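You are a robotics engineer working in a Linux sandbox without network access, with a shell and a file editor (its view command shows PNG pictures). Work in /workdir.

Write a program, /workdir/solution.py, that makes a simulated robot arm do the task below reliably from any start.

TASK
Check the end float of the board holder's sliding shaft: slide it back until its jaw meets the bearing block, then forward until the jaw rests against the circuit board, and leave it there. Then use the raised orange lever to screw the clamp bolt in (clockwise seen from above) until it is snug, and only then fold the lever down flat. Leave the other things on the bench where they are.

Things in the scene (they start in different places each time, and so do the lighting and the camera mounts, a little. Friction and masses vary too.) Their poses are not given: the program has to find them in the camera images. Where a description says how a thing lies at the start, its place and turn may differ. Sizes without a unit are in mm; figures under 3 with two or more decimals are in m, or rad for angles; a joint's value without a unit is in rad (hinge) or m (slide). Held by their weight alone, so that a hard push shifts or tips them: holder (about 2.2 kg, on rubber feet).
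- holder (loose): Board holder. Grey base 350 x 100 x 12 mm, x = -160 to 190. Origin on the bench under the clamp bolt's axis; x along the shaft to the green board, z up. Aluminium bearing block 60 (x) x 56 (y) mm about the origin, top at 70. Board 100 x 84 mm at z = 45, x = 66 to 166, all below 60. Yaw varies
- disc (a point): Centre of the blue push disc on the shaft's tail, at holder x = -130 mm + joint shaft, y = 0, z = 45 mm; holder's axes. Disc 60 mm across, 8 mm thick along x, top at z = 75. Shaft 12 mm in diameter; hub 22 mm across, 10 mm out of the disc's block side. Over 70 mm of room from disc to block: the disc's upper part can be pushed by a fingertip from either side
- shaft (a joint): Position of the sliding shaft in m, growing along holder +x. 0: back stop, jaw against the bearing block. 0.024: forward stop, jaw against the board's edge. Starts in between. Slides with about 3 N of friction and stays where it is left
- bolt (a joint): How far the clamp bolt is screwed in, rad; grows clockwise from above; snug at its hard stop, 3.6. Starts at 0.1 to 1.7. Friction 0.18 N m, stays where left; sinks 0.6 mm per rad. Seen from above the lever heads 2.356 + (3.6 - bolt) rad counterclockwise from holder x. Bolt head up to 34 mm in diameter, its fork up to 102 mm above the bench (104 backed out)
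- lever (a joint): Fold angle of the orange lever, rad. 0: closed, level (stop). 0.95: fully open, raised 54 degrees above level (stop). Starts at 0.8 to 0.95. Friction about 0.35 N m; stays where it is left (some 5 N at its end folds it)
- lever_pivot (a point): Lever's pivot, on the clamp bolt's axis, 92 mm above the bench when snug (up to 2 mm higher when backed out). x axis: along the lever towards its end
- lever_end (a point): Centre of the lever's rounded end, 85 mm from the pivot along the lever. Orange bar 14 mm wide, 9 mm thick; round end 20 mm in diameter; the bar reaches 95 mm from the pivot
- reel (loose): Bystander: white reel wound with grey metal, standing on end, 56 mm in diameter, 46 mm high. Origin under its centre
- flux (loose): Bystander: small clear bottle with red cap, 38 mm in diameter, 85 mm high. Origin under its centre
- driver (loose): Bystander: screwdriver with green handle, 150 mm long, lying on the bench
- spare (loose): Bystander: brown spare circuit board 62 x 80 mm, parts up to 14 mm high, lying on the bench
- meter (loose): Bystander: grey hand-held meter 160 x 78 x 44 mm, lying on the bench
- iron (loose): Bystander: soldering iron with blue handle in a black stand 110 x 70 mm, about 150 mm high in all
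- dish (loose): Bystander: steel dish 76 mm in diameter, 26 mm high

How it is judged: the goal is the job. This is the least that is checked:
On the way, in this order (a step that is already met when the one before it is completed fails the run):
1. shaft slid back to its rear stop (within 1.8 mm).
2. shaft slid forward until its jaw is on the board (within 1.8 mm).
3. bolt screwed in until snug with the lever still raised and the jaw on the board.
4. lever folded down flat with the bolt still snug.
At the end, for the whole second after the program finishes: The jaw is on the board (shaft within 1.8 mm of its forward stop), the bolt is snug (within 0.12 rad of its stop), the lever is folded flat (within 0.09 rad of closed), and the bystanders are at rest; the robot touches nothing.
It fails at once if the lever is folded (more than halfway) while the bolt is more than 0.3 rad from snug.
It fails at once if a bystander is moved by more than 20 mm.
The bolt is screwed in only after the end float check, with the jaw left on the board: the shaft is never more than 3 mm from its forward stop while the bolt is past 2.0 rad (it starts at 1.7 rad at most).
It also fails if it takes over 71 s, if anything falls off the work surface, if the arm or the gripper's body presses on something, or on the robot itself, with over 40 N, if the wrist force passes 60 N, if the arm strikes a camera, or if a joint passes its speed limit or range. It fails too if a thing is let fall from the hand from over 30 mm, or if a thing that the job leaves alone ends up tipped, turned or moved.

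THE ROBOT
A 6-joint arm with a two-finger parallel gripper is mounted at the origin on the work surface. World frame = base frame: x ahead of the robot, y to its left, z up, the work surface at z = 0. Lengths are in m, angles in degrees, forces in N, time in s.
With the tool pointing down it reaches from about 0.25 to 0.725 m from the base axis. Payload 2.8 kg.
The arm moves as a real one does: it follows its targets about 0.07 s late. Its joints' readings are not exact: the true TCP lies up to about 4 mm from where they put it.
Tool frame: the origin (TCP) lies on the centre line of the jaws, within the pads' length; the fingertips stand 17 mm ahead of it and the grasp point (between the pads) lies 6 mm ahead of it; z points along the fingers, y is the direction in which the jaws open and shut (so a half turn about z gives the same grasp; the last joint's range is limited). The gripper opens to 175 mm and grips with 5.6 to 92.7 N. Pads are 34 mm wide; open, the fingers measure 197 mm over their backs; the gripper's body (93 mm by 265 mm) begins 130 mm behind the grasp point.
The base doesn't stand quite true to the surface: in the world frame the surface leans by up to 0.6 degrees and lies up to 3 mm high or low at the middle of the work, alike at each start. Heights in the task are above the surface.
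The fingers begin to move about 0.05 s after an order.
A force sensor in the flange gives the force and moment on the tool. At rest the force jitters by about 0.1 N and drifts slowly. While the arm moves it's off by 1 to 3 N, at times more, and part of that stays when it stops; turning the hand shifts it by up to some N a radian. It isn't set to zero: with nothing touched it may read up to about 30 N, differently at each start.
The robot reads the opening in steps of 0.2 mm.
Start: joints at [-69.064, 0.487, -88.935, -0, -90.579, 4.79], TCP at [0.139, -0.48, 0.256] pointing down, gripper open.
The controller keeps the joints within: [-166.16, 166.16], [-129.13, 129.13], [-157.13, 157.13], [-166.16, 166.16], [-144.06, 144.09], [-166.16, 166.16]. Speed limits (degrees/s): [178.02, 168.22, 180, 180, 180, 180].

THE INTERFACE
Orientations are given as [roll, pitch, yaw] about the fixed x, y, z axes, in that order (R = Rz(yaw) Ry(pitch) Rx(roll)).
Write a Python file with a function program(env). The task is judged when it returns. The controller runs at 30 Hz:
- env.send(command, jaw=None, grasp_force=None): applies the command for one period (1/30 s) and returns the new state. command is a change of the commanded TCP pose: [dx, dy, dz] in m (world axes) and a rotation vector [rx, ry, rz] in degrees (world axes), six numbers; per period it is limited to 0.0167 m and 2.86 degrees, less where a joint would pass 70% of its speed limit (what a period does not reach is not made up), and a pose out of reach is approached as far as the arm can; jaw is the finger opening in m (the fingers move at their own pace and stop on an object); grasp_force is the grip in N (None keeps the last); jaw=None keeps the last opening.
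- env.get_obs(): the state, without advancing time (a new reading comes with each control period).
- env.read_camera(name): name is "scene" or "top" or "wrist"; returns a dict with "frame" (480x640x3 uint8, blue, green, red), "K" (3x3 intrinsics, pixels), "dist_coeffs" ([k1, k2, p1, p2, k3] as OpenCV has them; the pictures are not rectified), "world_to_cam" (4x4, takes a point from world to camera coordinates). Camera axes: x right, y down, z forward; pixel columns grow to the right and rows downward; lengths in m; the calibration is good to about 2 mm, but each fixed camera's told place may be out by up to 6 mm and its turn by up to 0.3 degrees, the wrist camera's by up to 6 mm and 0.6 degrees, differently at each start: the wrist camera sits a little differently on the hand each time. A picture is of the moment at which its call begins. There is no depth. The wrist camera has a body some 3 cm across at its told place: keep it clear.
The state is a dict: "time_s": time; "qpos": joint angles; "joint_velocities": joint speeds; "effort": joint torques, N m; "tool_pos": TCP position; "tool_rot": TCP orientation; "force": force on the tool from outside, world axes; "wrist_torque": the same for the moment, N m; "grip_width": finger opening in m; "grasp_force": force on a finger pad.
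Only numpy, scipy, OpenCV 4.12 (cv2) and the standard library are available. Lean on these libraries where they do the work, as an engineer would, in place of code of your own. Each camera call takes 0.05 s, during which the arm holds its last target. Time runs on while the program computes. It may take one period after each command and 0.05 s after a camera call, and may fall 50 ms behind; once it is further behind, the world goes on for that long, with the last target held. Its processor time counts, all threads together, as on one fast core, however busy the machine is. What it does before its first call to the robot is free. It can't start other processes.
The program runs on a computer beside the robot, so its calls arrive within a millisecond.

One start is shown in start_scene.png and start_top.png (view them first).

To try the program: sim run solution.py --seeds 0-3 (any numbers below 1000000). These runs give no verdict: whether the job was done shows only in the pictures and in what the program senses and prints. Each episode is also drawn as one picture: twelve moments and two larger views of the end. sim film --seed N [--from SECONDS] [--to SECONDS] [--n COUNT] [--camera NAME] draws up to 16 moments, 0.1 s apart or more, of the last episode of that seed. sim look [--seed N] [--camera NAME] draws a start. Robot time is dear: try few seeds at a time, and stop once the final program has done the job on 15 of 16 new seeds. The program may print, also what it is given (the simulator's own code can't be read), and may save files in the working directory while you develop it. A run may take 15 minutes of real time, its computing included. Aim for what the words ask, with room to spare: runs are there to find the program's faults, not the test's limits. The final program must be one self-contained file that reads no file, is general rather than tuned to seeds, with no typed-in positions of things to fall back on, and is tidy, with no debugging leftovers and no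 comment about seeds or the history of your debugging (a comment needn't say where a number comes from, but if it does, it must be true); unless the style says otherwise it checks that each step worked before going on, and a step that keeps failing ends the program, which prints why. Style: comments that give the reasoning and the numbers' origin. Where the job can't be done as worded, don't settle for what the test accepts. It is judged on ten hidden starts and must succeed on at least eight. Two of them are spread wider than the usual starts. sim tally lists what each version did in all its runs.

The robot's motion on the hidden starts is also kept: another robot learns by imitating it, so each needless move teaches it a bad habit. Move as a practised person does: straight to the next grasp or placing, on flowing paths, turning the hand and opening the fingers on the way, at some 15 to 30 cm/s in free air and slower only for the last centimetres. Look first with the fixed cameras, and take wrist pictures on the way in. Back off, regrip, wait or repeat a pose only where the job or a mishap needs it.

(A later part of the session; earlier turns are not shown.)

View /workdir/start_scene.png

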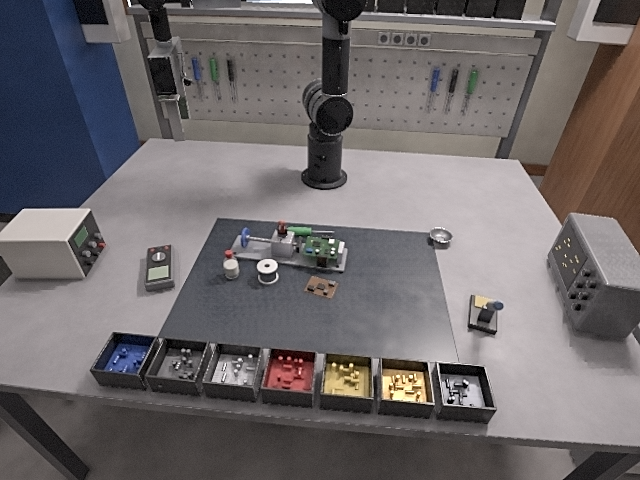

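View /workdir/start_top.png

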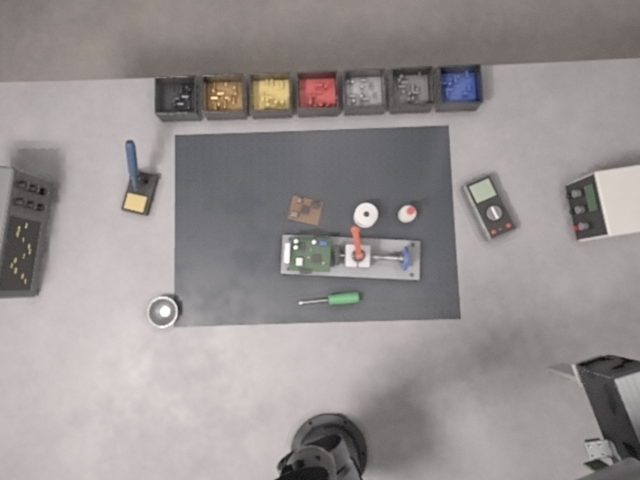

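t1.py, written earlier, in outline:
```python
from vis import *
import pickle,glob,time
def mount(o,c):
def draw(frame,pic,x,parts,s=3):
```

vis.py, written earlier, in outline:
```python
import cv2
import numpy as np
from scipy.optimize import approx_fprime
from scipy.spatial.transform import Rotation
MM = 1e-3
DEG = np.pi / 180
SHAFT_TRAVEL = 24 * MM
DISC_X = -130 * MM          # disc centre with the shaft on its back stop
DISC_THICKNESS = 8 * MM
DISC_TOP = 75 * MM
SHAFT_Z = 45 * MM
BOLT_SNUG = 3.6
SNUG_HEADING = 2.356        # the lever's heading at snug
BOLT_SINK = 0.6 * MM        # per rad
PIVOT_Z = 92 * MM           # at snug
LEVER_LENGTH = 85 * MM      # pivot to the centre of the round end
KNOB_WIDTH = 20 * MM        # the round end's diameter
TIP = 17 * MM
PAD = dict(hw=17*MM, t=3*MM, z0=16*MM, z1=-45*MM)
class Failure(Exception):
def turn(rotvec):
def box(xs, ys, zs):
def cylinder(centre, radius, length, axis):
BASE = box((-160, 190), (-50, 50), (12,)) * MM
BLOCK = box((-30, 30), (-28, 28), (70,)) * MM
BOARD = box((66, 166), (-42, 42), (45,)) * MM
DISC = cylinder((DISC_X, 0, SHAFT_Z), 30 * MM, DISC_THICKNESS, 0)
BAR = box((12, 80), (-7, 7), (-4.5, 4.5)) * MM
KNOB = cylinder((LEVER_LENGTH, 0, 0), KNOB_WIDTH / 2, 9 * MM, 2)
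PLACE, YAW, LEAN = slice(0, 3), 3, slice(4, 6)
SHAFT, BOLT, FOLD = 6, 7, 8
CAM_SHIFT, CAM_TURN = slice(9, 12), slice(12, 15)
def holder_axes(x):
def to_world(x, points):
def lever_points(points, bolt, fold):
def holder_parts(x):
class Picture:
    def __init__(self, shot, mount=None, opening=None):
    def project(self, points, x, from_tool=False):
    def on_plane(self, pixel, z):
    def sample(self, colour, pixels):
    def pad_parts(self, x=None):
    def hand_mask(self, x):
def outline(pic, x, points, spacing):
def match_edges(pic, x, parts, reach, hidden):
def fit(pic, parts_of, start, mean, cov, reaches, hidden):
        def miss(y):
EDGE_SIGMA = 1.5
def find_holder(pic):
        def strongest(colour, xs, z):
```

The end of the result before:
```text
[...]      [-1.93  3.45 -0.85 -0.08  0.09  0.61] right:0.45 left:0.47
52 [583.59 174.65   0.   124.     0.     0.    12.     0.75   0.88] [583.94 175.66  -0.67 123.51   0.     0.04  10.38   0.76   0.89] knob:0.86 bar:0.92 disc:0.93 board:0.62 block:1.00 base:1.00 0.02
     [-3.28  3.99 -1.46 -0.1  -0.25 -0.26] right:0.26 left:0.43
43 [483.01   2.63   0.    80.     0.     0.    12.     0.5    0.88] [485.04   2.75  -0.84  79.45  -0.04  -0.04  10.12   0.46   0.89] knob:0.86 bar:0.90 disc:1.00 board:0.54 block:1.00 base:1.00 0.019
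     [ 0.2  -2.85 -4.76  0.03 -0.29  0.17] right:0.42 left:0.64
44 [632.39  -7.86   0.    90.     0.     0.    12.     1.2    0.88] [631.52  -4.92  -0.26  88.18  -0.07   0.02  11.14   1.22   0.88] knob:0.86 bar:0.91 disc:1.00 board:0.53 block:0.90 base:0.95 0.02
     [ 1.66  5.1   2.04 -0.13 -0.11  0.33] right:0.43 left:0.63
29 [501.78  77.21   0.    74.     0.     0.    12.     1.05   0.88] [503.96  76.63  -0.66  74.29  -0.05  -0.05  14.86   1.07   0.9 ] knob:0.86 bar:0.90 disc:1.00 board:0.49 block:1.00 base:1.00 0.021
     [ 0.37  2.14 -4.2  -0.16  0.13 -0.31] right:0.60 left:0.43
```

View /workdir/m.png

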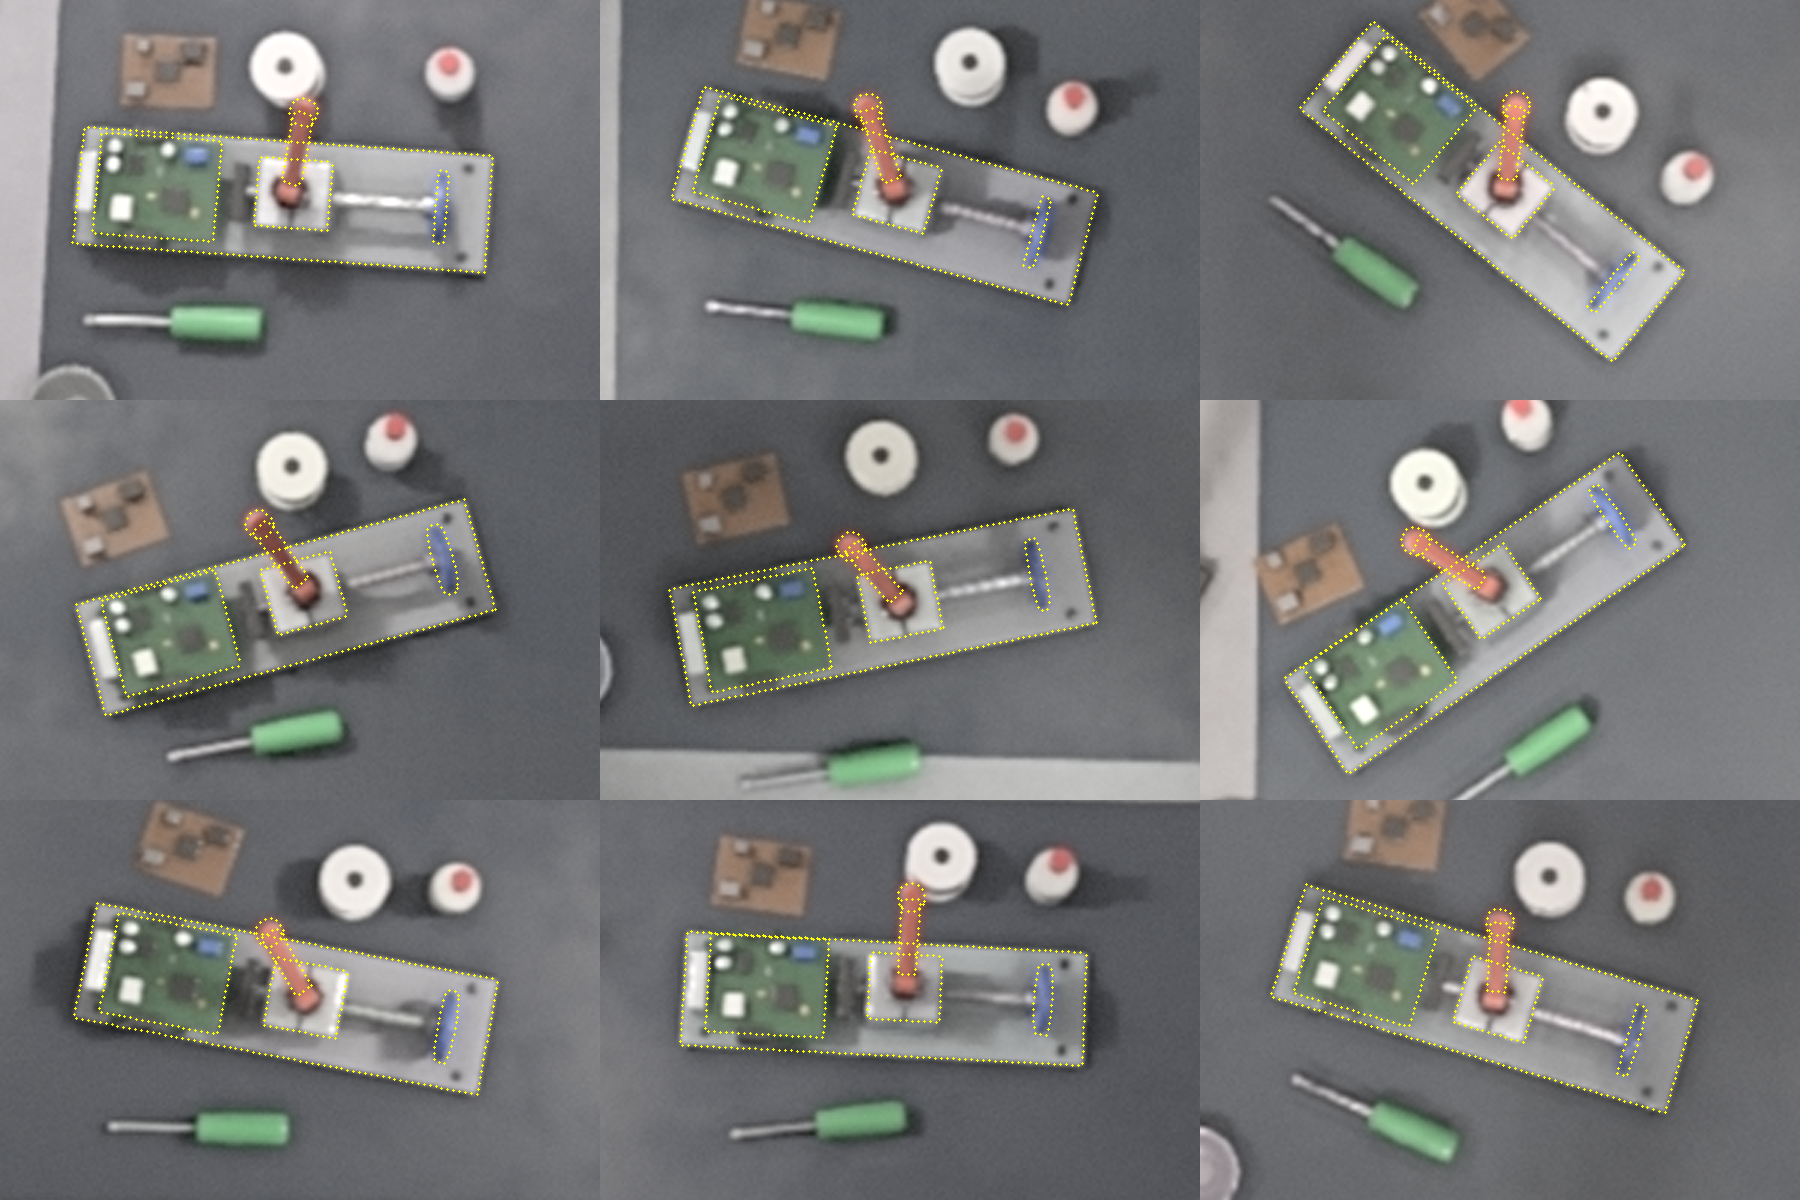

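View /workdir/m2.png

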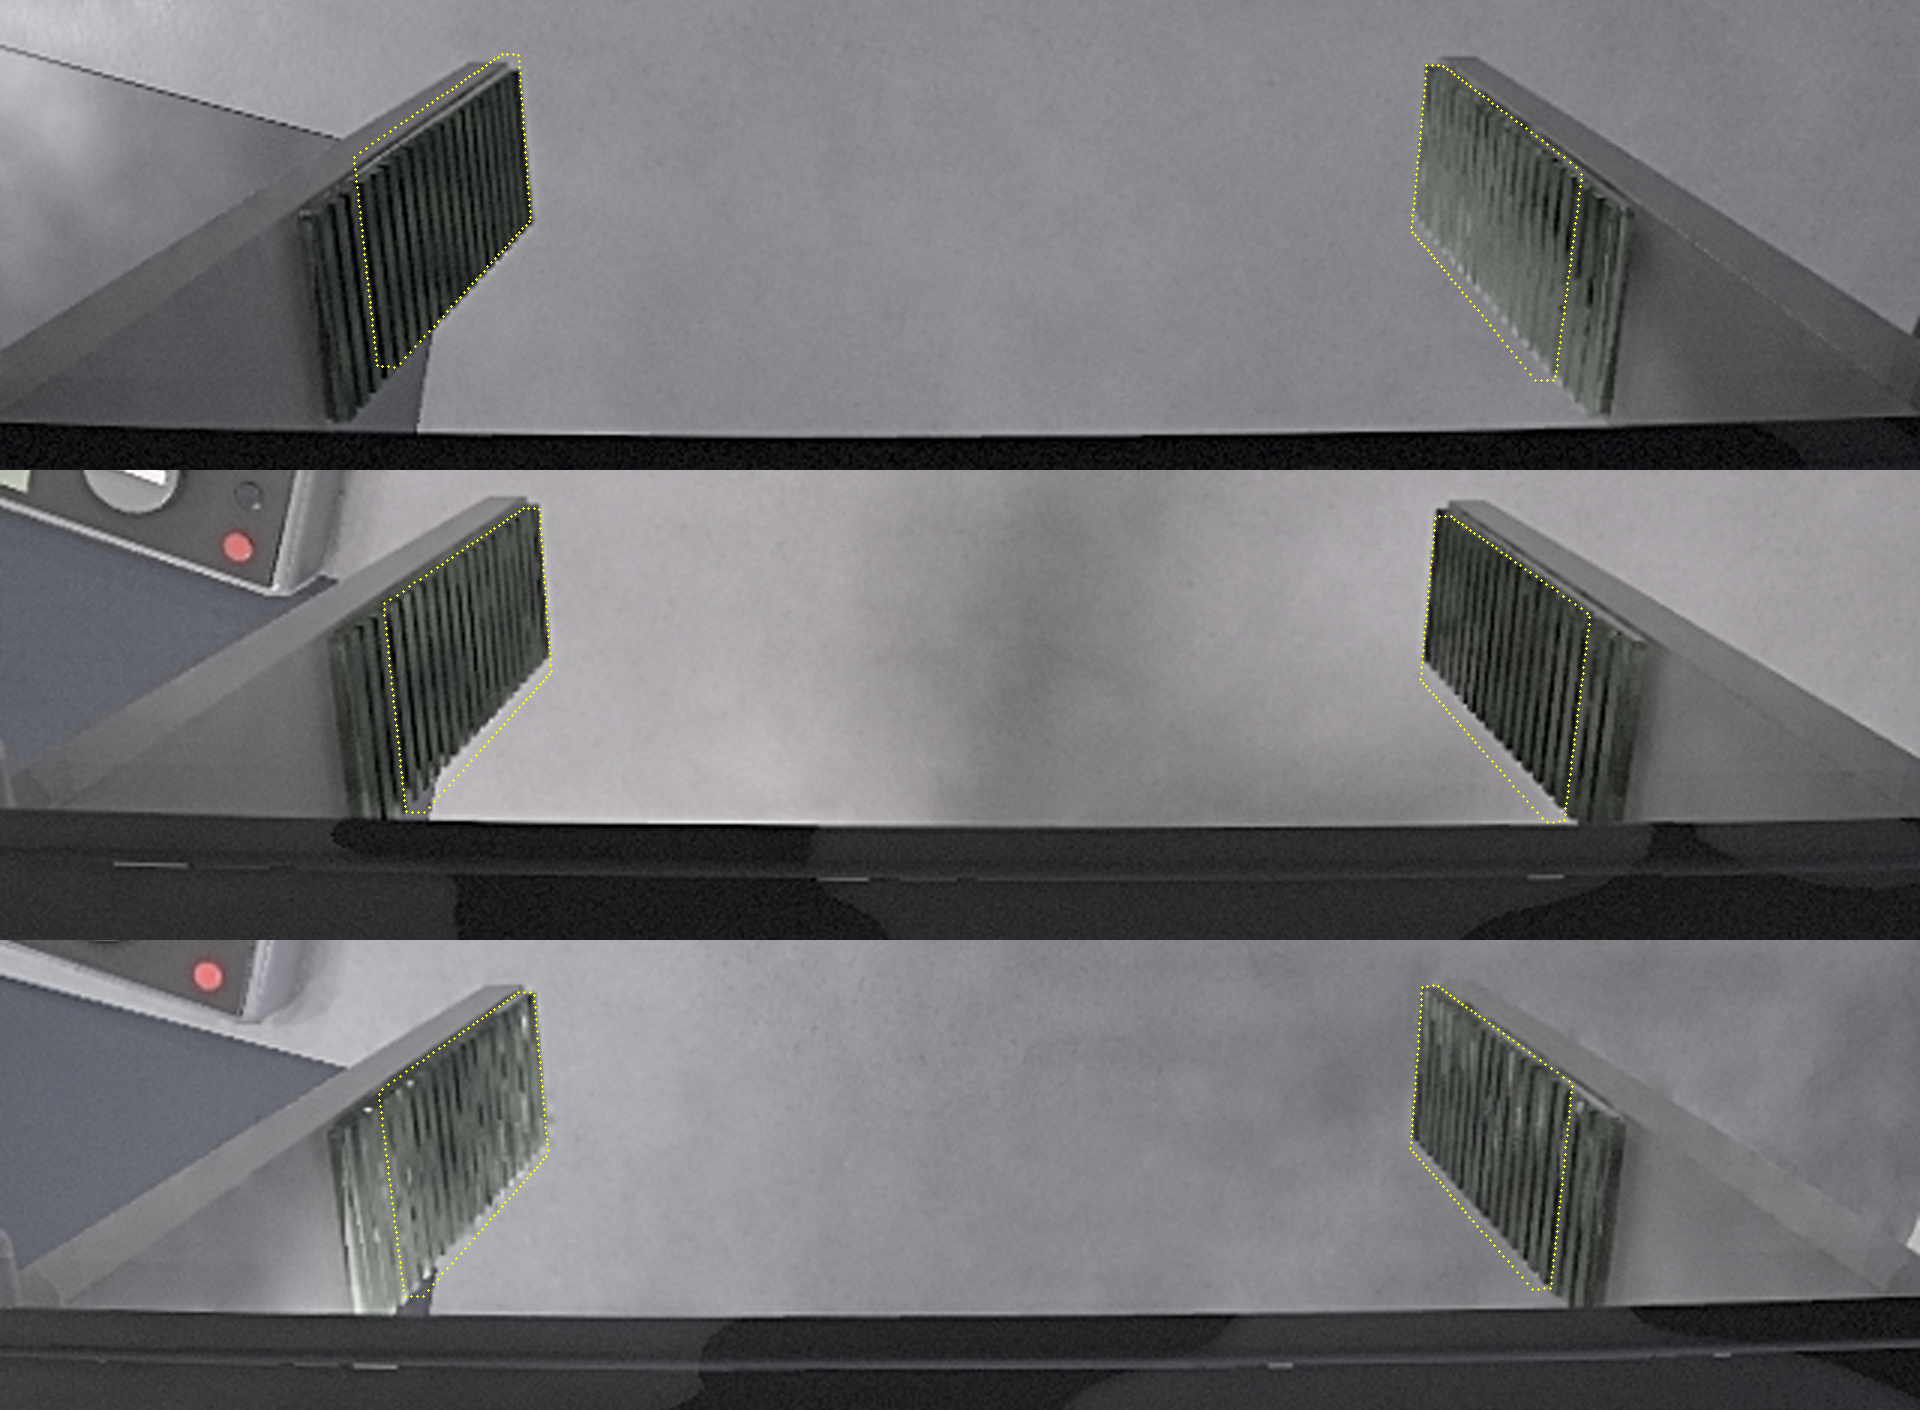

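```bash
cd /workdir; cat > t2.py <<'E'
from t1 import *
import vis
vis.PAD.update(hw=15.7*MM,z1=-55*MM,t=2.5*MM)
D=pickle.load(open('data/probe0.pkl','rb'))
pic=Picture(D['top']); x0,b=find_holder(pic)
xt,C,q=fit(pic,holder_parts,x0,x0,np.diag(SIGMA**2),(5,4,3,2),Z); print(xt/U)
M=mount(D['o0'],D['wrist'])
def run(pads):
  x=xt.copy();C=np.diag(SIGMA**2); ims=[]
  if pads:
    w=Picture(D['wrist'],M,D['o0']['grip_width'])
    x,C,q=fit(w,w.pad_parts,x,x,C,(20,12,6,3,3),Z); print('pads',(x/U),Q(q)); print(np.sqrt(np.diag(C))/U)
  for i,(o,c) in enumerate(D['shots']):
    t=time.process_time();w=Picture(c,M,o['grip_width'])
    x,C,q=fit(w,holder_parts,x,x,C,(20,12,6,3,2) if i==0 else (6,3,2),w.hand_mask(x)); print(x/U,Q(q),round(time.process_time()-t,3))
    print('        ',' '.join(f'{n} {np.median(r):.2f}±{np.median(abs(r-np.median(r))):.2f}' for n,r in zip(fit.last[0],fit.last[1]) if len(r)))
    ims.append(draw(c['frame'],w,x,holder_parts(x)))
  print(np.sqrt(np.diag(C))/U)
  return x,ims
x,ims=run(0); 
w=Picture(D['wrist'],M,D['o0']['grip_width'])
cv2.imwrite('m.png',np.vstack([ims[1][480:900],ims[2][520:1000],draw(D['wrist']['frame'],w,x,w.pad_parts())[690:1160]]))
run(1)
E
python t2.py
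```

View /workdir/m.png

```text
[585.04 -68.07  -0.46  67.08  -0.06   0.01  13.27   1.53   0.89   0.     0.     0.     0.     0.     0.  ]
[580.7  -65.06   0.08  67.92  -0.18  -0.1   13.     1.59   0.91  -0.29   1.47  -0.64   0.02   0.03  -0.05] knob:0.52 bar:0.05 disc:1.00 board:0.39 block:0.45 base:0.97 0.024
         knob 0.52±0.69 bar -0.07±2.02 disc 0.39±0.08 board 0.06±0.37 block 1.05±0.73 base 0.10±0.19
[579.8  -67.09   0.33  67.93  -0.39  -0.18  13.33   1.58   0.9    0.28   1.54  -0.82   0.06  -0.25  -0.12] knob:0.54 bar:0.04 disc:0.97 board:0.53 block:0.29 base:1.00 0.016
         knob 0.14±0.69 bar 0.88±0.70 disc 0.41±0.32 board -0.43±0.31 block 0.55±1.65 base -0.13±0.48
[581.05 -68.55   0.25  67.97  -0.68  -0.43  13.18   1.58   0.9    0.55   1.08  -0.32  -0.19  -0.39  -0.14] knob:0.44 bar:0.03 disc:0.94 board:0.41 block:0.57 base:0.99 0.016
         knob -0.01±0.50 bar 1.82±0.27 disc 0.15±0.31 board -0.06±0.32 block 1.14±0.48 base -0.29±0.35
[581.07 -68.57   0.24  67.98  -0.68  -0.45  13.2    1.58   0.9    0.54   1.09  -0.32  -0.19  -0.39  -0.13] knob:0.54 bar:0.04 disc:1.00 board:0.53 block:0.52 base:0.99 0.016
         knob 0.60±0.62 bar 2.22±0.05 disc 0.41±0.05 board -0.28±0.34 block 1.31±0.55 base 0.26±0.31
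[581.9  -68.56   0.29  67.45  -0.7   -0.49  13.26   1.57   0.9    0.23   0.81  -0.33  -0.18  -0.29  -0.66] knob:0.46 bar:0.68 disc:0.84 board:0.50 block:0.37 base:0.92 0.015
         knob 0.69±0.81 bar 1.27±0.35 disc 0.91±0.25 board -0.39±0.22 block 1.41±0.70 base 0.04±0.23
[584.18 -67.94   0.27  67.45  -0.73  -0.47  13.33   1.57   0.9    1.9    2.72   0.1   -0.17  -0.32  -0.66] knob:0.52 bar:0.04 disc:0.51 board:0.92 block:0.31 base:1.00 0.014
         knob 0.35±0.59 bar 1.92±0.06 disc 0.59±0.16 board -0.23±0.09 block 1.54±0.45 base 0.21±0.24
[584.1  -68.09   0.36  67.49  -0.69  -0.49  13.39   1.57   0.9    1.84   2.86   0.2   -0.16  -0.33  -0.6 ] knob:0.67 bar:0.00 disc:0.68 board:0.63 block:0.14 base:0.87 0.016
         knob 0.31±0.63 bar 1.93±0.25 disc 1.16±0.18 board -0.45±0.16 block 1.66±0.25 base 0.30±0.20
[0.17 0.18 2.39 0.09 0.14 0.17 0.22 0.01 0.01 0.55 0.7  2.34 0.07 0.08 0.07]
pads [585.04 -68.07  -0.46  67.08  -0.06   0.01  13.27   1.53   0.89   1.24   2.42  -0.29  -0.11  -0.06  -0.17] right:0.66 left:0.54
[8.   8.   3.   2.   0.4  0.4  8.   0.2  0.05 1.05 1.13 0.34 0.3  0.24 0.13]
[582.8  -65.2   -0.03  67.81  -0.18  -0.13  13.2    1.58   0.91   1.18   2.69  -0.33  -0.04  -0.05  -0.18] knob:0.52 bar:0.05 disc:0.97 board:0.42 block:0.43 base:0.96 0.024
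         knob 0.67±0.72 bar 0.61±0.94 disc 0.39±0.06 board -0.05±0.65 block 1.26±0.55 base 0.13±0.23
[582.39 -66.07   0.38  67.87  -0.3   -0.28  13.42   1.57   0.91   1.84   2.81  -0.4   -0.01  -0.2   -0.17] knob:0.46 bar:0.08 disc:0.97 board:0.52 block:0.29 base:1.00 0.015
         knob 0.40±0.86 bar 0.69±0.75 disc 0.38±0.29 board -0.44±0.33 block 0.43±1.75 base -0.04±0.40
[582.97 -66.88  -0.06  67.92  -0.59  -0.49  13.2    1.57   0.9    2.49   2.1   -0.33  -0.2   -0.36  -0.16] knob:0.44 bar:0.03 disc:0.94 board:0.40 block:0.64 base:0.97 0.016
         knob 0.18±0.65 bar 1.75±0.28 disc 0.22±0.36 board -0.07±0.41 block 1.16±0.48 base -0.26±0.34
[582.97 -66.9   -0.04  67.93  -0.59  -0.51  13.23   1.57   0.9    2.49   2.1   -0.33  -0.2   -0.36  -0.16] knob:0.50 bar:0.04 disc:1.00 board:0.52 block:0.52 base:0.99 0.015
         knob 0.81±0.74 bar 1.09±1.10 disc 0.41±0.06 board -0.31±0.32 block 1.43±0.43 base 0.22±0.30
[583.36 -67.23   0.1   67.68  -0.59  -0.52  13.3    1.57   0.9    1.97   2.19  -0.3   -0.18  -0.29  -0.39] knob:0.50 bar:0.80 disc:0.76 board:0.54 block:0.40 base:0.92 0.016
         knob 0.32±1.04 bar 1.22±0.31 disc 0.94±0.29 board -0.40±0.18 block 1.06±0.59 base -0.44±0.59
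[583.66 -67.72   0.14  67.65  -0.71  -0.59  13.41   1.57   0.9    2.12   2.06  -0.25  -0.24  -0.35  -0.44] knob:0.44 bar:0.04 disc:0.54 board:0.92 block:0.28 base:1.00 0.017
         knob -0.66±0.42 bar 1.96±0.36 disc 0.91±0.26 board -0.08±0.08 block 1.61±0.48 base 0.20±0.62
[583.75 -67.85   0.25  67.63  -0.68  -0.65  13.54   1.57   0.9    2.14   2.01  -0.23  -0.26  -0.35  -0.44] knob:0.64 bar:0.04 disc:0.67 board:0.62 block:0.19 base:0.88 0.015
         knob 0.03±0.80 bar 1.91±0.24 disc 1.02±0.32 board -0.56±0.24 block 1.65±0.30 base 0.23±0.34
[0.17 0.19 0.41 0.08 0.14 0.16 0.21 0.01 0.01 0.3  0.3  0.28 0.05 0.05 0.06]
```

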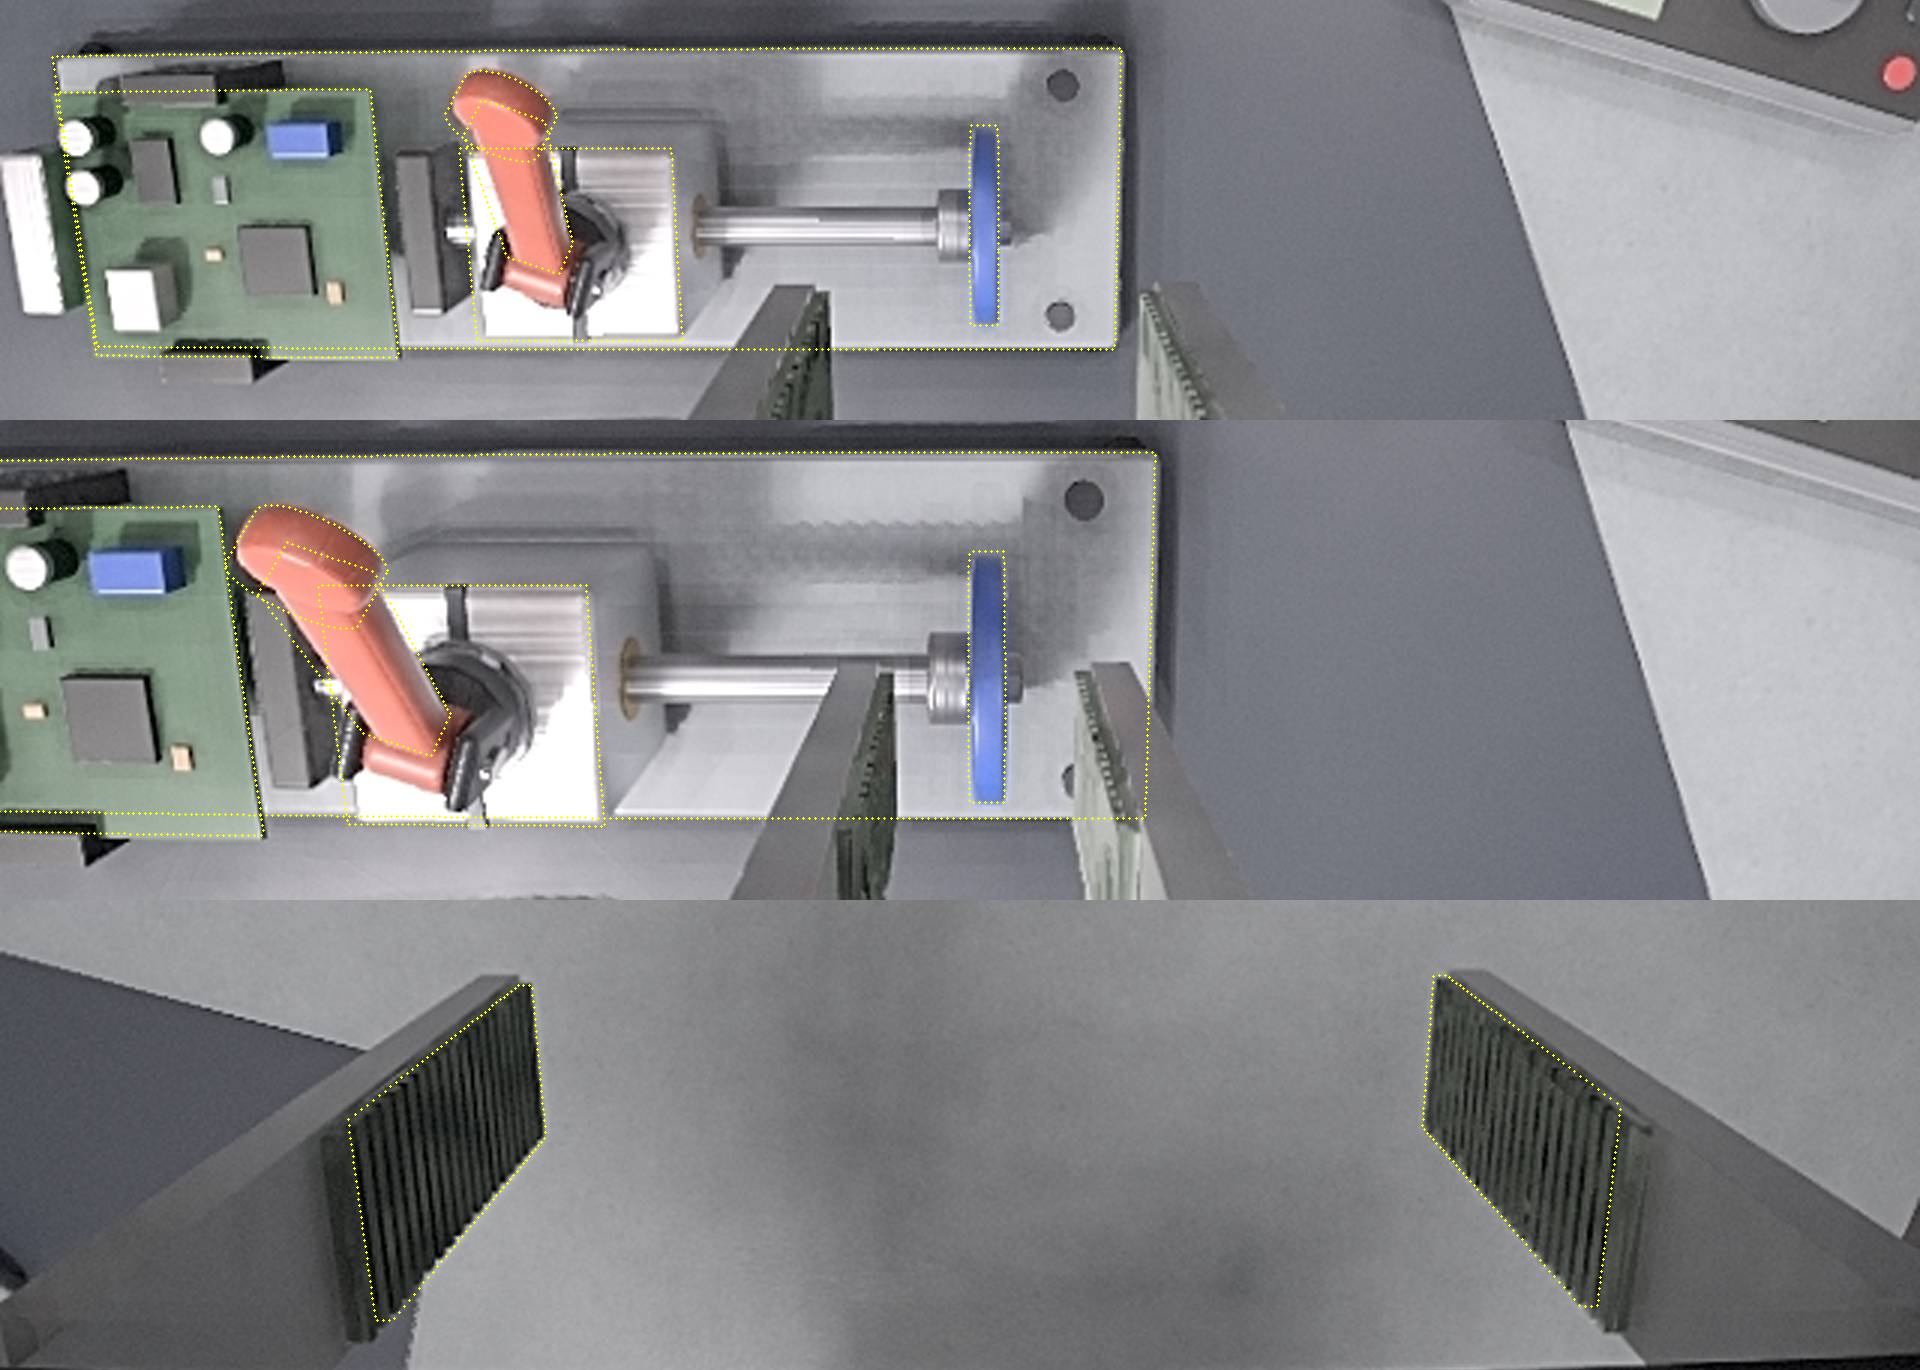

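```bash
cd /workdir; cat > t3.py <<'E'
from t1 import *
import vis
from scipy.optimize import least_squares
S0=dict(base=0,block=1.5,blockz=70,bz=45.8,board=0,dr=30,dt=8,bw=6.5,bt=3.5,kr=9.7,kt=8,kx=85,kz=0,bzz=0,phw=15.7,pt=2.5,pz1=-59,px=0)
names=list(S0)
def setS(s):
    s=dict(zip(names,s))
    e=s['base']; vis.BASE=box((-160+e,190-e),(-50+e,50-e),(12,))*MM
    e=s['block']; vis.BLOCK=box((-30+e,30-e),(-28+e,28-e),(s['blockz'],))*MM
    e=s['board']; vis.BOARD=box((66+e,166-e),(-42+e,42-e),(s['bz'],))*MM
    vis.DISC=cylinder((DISC_X,0,SHAFT_Z),s['dr']*MM,s['dt']*MM,0)
    vis.BAR=box((12,80),(-s['bw'],s['bw']),(s['bzz']-s['bt'],s['bzz']+s['bt']))*MM
    vis.KNOB=cylinder((s['kx']*MM,0,s['kz']*MM),s['kr']*MM,s['kt']*MM,2)
    vis.PAD.update(hw=s['phw']*MM,t=s['pt']*MM,z1=s['pz1']*MM)
s=np.array(list(S0.values()),float); s0=s.copy(); setS(s)
D=pickle.load(open('data/probe0.pkl','rb')); M=mount(D['o0'],D['wrist'])
x=np.array([584,-67.9,0.2,67.6,-.68,-.6,13.4,1.57,.9,2,2.3,-.2,-.2,-.33,-.5])*U
views=[]; w=Picture(D['wrist'],M,D['o0']['grip_width']); views.append((w,w.pad_parts,Z,0))
for o,c in D['shots']:
    w=Picture(c,M,o['grip_width']); views.append((w,holder_parts,w.hand_mask(x),0))
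cams=[]
for f in sorted(glob.glob('data/start_*')):
    E=pickle.load(open(f,'rb')); w=Picture(E['wrist'],M,E['o0']['grip_width']); w.world_to_cam=M@np.linalg.inv(np.linalg.inv(mount(E['o0'],E['wrist']))@w.world_to_cam)**1 if 0 else w.world_to_cam
    y,C,q=fit(w,w.pad_parts,x*0,x*0,np.diag(SIGMA**2),(20,12,6,3,3),Z); cams.append(y[9:]/U[9:]); views.append((w,w.pad_parts,Z,len(cams)))
p=np.r_[s,x/U,np.ravel(cams)]; n=len(s)
def un(p,k):
    y=p[n:n+15]*U
    if k: y[9:]=p[n+9+6*k:n+15+6*k]*U[9:]
    return y
for it in range(3):
    setS(p[:n]); F=[match_edges(w,un(p,k),po(un(p,k)),3,h) for w,po,h,k in views]
    def res(p,split=False):
        setS(p[:n]); R=[]
        for (w,po,h,k),f in zip(views,F):
            y=un(p,k); parts=po(y)
            R.append({m:((w.project(a[0]@parts[m][1],y)-a[2])*a[1]).sum(1) for m,a in f.items() if len(a[0])})
        if split: return R
        return np.r_[np.concatenate([np.concatenate(list(r.values())) for r in R]),(p[:n]-s0)/5,(p[n+9:].reshape(-1,6)/(SIGMA/U)[9:]).ravel()*.5]
    r=least_squares(res,p,loss='cauchy',f_scale=.6,max_nfev=12); p=r.x
print(dict(zip(names,p[:n].round(2).tolist()))); print(p[n:n+15]); print(p[n+15:].reshape(-1,6),p[n+9:].reshape(-1,6).mean(0))
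for R in res(p,1): print(' '.join(f'{m} {np.median(r):.2f}±{np.median(abs(r-np.median(r))):.2f}' for m,r in R.items()))
x=un(p,0)
cv2.imwrite('m.png',np.vstack([draw(D['shots'][2][1]['frame'],views[3][0],x,holder_parts(x))[520:1000],draw(D['shots'][5][1]['frame'],views[6][0],x,holder_parts(x))[520:1000],draw(D['wrist']['frame'],views[0][0],x,views[0][0].pad_parts())[690:1160]]))
E
python t3.py
```

View /workdir/m.png

```text
{'base': 0.04, 'block': 1.76, 'blockz': 71.01, 'bz': 47.71, 'board': -0.23, 'dr': 29.05, 'dt': 7.26, 'bw': 6.85, 'bt': -0.0, 'kr': 9.11, 'kt': 6.48, 'kx': 86.8, 'kz': 2.41, 'bzz': 3.54, 'phw': 15.01, 'pt': 2.81, 'pz1': -60.68, 'px': 0.0}
[583.83 -68.7   -2.86  67.32  -0.8   -0.56  13.81   1.56   0.86   1.95   2.92  -2.1   -0.19  -0.34  -0.71]
[[-1.23  0.33 -2.33 -0.18 -0.13 -0.29]
 [-3.69 -7.88  4.59 -0.66  0.62 -0.34]
 [-0.8  -3.55  3.21 -0.29  0.06 -0.3 ]
 [ 1.88  0.44 -3.69  0.04 -0.56 -0.02]
 [-3.88  1.25 -1.81 -0.11  0.49  0.39]
 [-5.08  2.05 -1.59 -0.1   0.08 -0.33]
 [ 1.05 -1.7   0.05  0.07 -0.08  0.87]
 [ 1.48  3.85  0.77  0.05 -0.09  0.32]
 [-3.84 -0.4  -1.43 -0.13  0.58 -1.3 ]] [-1.22 -0.27 -0.43 -0.15  0.06 -0.17]
right -0.13±0.36 left 0.30±0.70
knob 0.27±0.25 bar -0.10±0.12 disc 0.20±0.21 board -0.03±0.15 block 0.12±0.37 base 0.02±0.09
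knob 0.02±0.34 bar 0.16±0.17 disc -0.12±0.06 board -0.03±0.09 block 0.05±0.50 base -0.01±0.12
knob -0.17±0.29 bar -0.00±0.47 disc -0.11±0.20 board -0.28±0.19 block -0.41±0.60 base -0.33±0.20
knob -0.05±0.12 bar 0.13±0.18 disc -0.03±0.14 board -0.08±0.20 block -0.02±0.34 base 0.04±0.17
knob -0.01±0.24 bar 0.16±0.30 disc -0.02±0.26 board 0.06±0.08 block 0.06±0.45 base -0.02±0.26
knob 0.06±0.14 bar -0.09±0.23 disc 0.36±0.17 board 0.27±0.12 block 0.22±0.26 base 0.04±0.21
knob -0.13±0.37 bar -0.57±0.27 disc 0.09±0.33 board 0.08±0.16 block 0.09±0.48 base 0.14±0.16
right 0.01±0.39 left 0.39±0.45
right 0.59±0.78 left -0.13±0.32
right 0.01±0.24 left -0.29±0.35
right -0.06±0.33 left 0.15±0.23
right 0.30±0.40 left -0.22±0.26
right -0.08±0.36 left -0.06±0.50
right -0.21±0.33 left 0.26±0.34
right 0.06±0.22 left 0.05±0.28
right -0.09±0.38 left -0.47±0.31
```

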